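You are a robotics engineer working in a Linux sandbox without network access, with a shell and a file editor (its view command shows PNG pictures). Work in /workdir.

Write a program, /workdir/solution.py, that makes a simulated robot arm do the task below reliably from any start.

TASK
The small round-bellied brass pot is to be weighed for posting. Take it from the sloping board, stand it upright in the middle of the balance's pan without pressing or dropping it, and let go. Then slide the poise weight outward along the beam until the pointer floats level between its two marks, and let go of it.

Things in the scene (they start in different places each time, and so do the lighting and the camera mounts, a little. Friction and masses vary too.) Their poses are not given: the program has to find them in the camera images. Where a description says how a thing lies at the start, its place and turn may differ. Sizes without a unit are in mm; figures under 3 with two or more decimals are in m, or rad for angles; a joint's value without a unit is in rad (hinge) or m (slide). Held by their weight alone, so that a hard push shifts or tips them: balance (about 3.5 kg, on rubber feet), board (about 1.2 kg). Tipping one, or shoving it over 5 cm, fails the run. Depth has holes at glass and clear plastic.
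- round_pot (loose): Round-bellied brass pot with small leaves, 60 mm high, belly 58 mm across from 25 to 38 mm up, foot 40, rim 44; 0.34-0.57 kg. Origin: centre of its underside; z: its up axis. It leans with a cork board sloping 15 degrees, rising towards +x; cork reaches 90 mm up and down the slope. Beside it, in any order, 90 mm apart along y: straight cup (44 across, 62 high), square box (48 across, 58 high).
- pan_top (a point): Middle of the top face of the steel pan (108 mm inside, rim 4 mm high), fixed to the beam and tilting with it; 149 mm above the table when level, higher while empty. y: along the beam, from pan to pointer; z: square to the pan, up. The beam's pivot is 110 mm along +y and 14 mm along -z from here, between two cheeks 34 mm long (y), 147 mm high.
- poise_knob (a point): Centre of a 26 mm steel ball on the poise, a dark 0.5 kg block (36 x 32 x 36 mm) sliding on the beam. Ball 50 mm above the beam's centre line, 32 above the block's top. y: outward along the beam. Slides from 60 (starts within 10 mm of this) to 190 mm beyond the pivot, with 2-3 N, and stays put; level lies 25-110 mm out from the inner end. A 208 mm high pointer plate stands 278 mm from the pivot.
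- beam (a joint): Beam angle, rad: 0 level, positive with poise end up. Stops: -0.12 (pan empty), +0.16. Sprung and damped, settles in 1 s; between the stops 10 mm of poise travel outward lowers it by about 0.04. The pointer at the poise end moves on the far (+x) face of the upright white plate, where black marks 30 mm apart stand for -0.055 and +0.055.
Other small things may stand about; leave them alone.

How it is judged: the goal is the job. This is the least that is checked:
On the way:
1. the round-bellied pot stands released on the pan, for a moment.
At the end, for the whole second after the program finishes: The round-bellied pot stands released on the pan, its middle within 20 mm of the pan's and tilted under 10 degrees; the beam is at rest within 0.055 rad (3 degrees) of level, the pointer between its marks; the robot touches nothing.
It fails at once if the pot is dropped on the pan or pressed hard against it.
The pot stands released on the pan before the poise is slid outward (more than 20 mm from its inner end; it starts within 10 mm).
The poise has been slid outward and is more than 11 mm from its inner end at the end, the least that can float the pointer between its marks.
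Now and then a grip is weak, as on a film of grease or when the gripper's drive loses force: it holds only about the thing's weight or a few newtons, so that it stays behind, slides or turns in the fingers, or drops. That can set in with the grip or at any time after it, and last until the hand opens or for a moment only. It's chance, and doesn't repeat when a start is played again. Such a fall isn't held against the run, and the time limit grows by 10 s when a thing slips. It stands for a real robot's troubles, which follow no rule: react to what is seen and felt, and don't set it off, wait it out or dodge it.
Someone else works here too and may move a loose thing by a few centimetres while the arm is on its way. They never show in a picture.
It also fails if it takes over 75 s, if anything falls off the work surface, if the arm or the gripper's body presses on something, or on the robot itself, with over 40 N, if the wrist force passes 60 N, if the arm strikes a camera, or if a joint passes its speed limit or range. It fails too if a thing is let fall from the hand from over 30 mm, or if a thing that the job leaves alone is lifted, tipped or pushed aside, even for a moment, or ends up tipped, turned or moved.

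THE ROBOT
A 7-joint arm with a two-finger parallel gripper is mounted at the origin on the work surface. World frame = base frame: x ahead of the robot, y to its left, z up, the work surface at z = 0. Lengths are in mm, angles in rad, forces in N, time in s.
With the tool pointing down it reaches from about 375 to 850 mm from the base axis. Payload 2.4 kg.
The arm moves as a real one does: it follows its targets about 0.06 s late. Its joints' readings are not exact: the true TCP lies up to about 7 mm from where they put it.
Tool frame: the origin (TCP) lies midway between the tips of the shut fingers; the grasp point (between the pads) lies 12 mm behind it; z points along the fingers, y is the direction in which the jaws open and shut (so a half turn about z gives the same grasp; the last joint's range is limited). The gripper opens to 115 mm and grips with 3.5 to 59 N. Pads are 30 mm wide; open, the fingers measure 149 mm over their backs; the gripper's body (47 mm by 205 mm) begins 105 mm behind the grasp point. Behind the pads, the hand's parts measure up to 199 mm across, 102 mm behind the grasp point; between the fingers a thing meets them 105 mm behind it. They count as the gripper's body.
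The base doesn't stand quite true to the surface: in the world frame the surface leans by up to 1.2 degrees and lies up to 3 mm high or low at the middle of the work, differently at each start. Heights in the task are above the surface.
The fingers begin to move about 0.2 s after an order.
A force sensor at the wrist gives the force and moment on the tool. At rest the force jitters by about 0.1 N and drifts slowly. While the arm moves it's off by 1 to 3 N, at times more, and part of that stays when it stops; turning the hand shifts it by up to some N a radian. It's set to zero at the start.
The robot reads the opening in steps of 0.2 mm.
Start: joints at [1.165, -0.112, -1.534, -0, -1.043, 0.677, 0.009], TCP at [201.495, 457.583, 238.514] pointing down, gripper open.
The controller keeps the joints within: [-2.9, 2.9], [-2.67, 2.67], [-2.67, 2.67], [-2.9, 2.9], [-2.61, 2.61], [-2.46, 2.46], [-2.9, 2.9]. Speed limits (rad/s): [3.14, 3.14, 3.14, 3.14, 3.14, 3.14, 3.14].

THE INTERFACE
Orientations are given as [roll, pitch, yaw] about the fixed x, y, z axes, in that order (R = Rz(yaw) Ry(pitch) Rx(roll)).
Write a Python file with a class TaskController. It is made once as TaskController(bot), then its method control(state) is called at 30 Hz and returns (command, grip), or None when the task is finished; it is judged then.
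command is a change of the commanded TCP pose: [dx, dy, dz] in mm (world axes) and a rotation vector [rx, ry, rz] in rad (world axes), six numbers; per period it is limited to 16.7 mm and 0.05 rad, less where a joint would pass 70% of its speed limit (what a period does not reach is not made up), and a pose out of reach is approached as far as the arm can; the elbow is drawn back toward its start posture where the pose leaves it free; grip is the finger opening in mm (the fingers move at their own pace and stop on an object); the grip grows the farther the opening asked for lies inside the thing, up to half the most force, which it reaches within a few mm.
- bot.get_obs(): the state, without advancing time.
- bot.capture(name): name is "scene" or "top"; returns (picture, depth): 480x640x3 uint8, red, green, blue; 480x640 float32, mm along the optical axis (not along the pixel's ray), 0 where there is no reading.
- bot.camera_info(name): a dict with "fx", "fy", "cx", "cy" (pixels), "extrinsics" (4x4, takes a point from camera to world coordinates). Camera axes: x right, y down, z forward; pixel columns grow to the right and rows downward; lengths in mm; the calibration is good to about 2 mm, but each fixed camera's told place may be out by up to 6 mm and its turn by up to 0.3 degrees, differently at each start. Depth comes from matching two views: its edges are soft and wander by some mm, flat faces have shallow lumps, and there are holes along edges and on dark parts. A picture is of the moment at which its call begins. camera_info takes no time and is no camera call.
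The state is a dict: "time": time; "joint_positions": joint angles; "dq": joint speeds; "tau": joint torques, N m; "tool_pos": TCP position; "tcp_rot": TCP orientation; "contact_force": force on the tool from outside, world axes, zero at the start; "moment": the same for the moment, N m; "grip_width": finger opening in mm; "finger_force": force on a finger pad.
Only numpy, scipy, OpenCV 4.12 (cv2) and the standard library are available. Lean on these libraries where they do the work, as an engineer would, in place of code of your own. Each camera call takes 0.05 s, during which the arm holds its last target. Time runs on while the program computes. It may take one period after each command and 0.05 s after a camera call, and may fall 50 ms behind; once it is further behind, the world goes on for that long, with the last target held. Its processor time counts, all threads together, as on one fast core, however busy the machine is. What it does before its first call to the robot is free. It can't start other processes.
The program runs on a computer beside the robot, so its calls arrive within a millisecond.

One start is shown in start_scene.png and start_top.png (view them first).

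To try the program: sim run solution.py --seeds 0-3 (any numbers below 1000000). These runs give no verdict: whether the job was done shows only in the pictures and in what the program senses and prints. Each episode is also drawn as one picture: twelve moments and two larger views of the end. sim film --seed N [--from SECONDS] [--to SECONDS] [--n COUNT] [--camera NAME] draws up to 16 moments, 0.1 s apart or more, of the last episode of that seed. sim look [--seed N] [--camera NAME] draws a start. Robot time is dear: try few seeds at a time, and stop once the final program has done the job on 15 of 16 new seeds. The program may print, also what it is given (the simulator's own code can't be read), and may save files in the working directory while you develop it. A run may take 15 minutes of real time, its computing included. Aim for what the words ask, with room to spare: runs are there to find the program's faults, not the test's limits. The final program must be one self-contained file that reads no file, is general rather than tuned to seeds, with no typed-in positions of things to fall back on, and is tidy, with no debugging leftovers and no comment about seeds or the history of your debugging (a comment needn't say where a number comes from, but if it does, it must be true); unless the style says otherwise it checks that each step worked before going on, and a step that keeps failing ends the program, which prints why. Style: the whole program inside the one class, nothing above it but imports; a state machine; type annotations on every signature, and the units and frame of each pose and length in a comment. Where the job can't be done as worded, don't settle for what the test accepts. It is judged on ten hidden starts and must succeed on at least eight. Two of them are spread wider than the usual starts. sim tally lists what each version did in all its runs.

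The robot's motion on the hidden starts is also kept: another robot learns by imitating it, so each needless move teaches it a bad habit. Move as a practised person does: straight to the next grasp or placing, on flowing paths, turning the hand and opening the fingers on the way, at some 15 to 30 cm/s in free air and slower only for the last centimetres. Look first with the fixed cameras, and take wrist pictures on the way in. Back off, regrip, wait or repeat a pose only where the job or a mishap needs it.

View /workdir/start_scene.png

View /workdir/start_top.png

```bash
cd /workdir; ls -la; sim --help; nproc; python3 -c "import numpy, scipy, cv2; print(numpy.__version__, scipy.__version__)"; python3 -c "import matplotlib"
```

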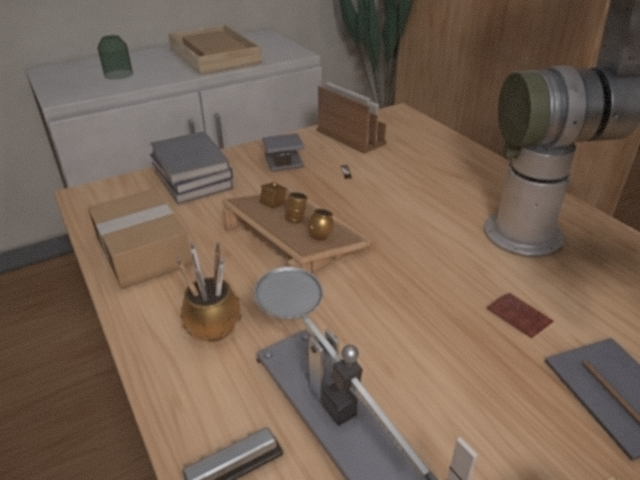

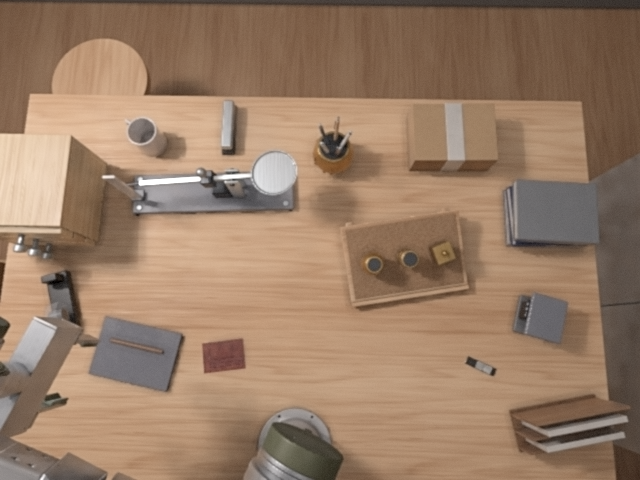

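```text
total 776
drwxr-xr-x  3 agent agent   4096 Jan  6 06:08 .
drwxr-xr-x 23 root  root    4096 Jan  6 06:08 ..
drwxr-xr-x  2 agent agent   4096 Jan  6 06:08 pics
-rw-r--r--  1 agent agent 400803 Jan  1  1970 start_scene.png
-rw-r--r--  1 agent agent 377375 Jan  1  1970 start_top.png
usage: sim [-h] {run,look,film,tally} ...

positional arguments:
  {run,look,film,tally}

options:
  -h, --help            show this help message and exit
4
2.3.5 1.16.1
Traceback (most recent call last):
  File "<string>", line 1, in <module>
    import matplotlib
ModuleNotFoundError: No module named 'matplotlib'
```

```bash
cd /workdir; for c in run look film tally; do sim $c --help; done; ls pics
cat > cap.py <<'E'
import numpy as np, pickle, time, os
class TaskController:
    def __init__(s, bot):
        s.bot=bot
    def control(s, st):
        d={'st':st}
        for n in ('top','scene'):
            d[n]=[s.bot.capture(n) for i in range(3)]
            d[n+'_i']=s.bot.camera_info(n)
        k=0
        while os.path.exists(f'/workdir/data/c{k}.pkl'): k+=1
        pickle.dump(d,open(f'/workdir/data/c{k}.pkl','wb'))
        print(k, st, d['top_i'], d['scene_i'])
        return None
E
mkdir -p data; sim run cap.py --seeds 0
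```

```text
usage: sim run [-h] [--seeds SEEDS] [--film] program

positional arguments:
  program

options:
  -h, --help     show this help message and exit
  --seeds SEEDS
  --film
usage: sim look [-h] [--seed SEED] [--camera CAMERA]

options:
  -h, --help       show this help message and exit
  --seed SEED
  --camera CAMERA
usage: sim film [-h] [--seed SEED] [--from START] [--to STOP] [--n N]
                [--camera CAMERA]

options:
  -h, --help       show this help message and exit
  --seed SEED
  --from START
  --to STOP
  --n N
  --camera CAMERA
usage: sim tally [-h] [program]

positional arguments:
  program

options:
  -h, --help  show this help message and exit
seed 0: ran (1.6 s)
  peaks (forces smoothed over 0.04 s; joint_speed as a share of its limit): {'wrist_N': 1.2, 'joint_speed': 0.01}
  printed:
    0 {'time': 0.0, 'joint_positions': array([ 1.16479182e+00, -1.06624849e-01, -1.54421715e+00,  1.38004112e-03,
           -1.04531334e+00,  6.76722340e-01,  8.81431544e-03]), 'dq': array([-0.00369683,  0.01954704, -0.02635798,  0.00321739, -0.0094822 ,
            0.00638617,  0.00023425]), 'tau': array([-5.95490988e-02, -3.42929182e+01,  3.90489895e+01, -1.74026465e+00,
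            2.70911008e+00,  1.07600421e-01,  5.53668821e-03]), 'tool_pos': array([198.57568177, 452.4625308 , 230.02456606]), 'tcp_rot': array([ 3.14038365, -0.01804654, -1.98540862]), 'contact_force': array([0., 0., 0.]), 'moment': array([-0.00181094, -0.00117138, -0.00272394]), 'finger_force': 0.0, 'grip_width': 115.32000000000001} {'fx': 478.77105487510636, 'fy': 478.77105487510636, 'cx': 319.31718585820636, 'cy': 238.57455193007263, 'extrinsics': array([[-2.43731445e-02, -9.75652004e-01,  2.17965861e-01,
             2.65058571e+02],
           [-9.99613931e-01,  2.66939135e-02,  7.70870898e-03,
            -9.37792137e+01],
           [-1.33393792e-02, -2.17693826e-01, -9.75925950e-01,
             1.28461797e+03],
           [ 0.00000000e+00,  0.00000000e+00,  0.00000000e+00,
             1.00000000e+00]])} {'fx': 543.2274674616888, 'fy': 543.2274674616888, 'cx': 320.68785530718594, 'cy': 236.82746520618144, 'extrinsics': array([[-8.62131549e-01,  2.94911540e-01, -4.12015019e-01,
             9.53069151e+02],
           [ 5.06474733e-01,  5.24985539e-01, -6.84012813e-01,
             6.79073777e+02],
           [ 1.45786550e-02, -7.98384223e-01, -6.01971839e-01,
             8.00214171e+02],
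           [ 0.00000000e+00,  0.00000000e+00,  0.00000000e+00,
             1.00000000e+00]])}
1 run
```

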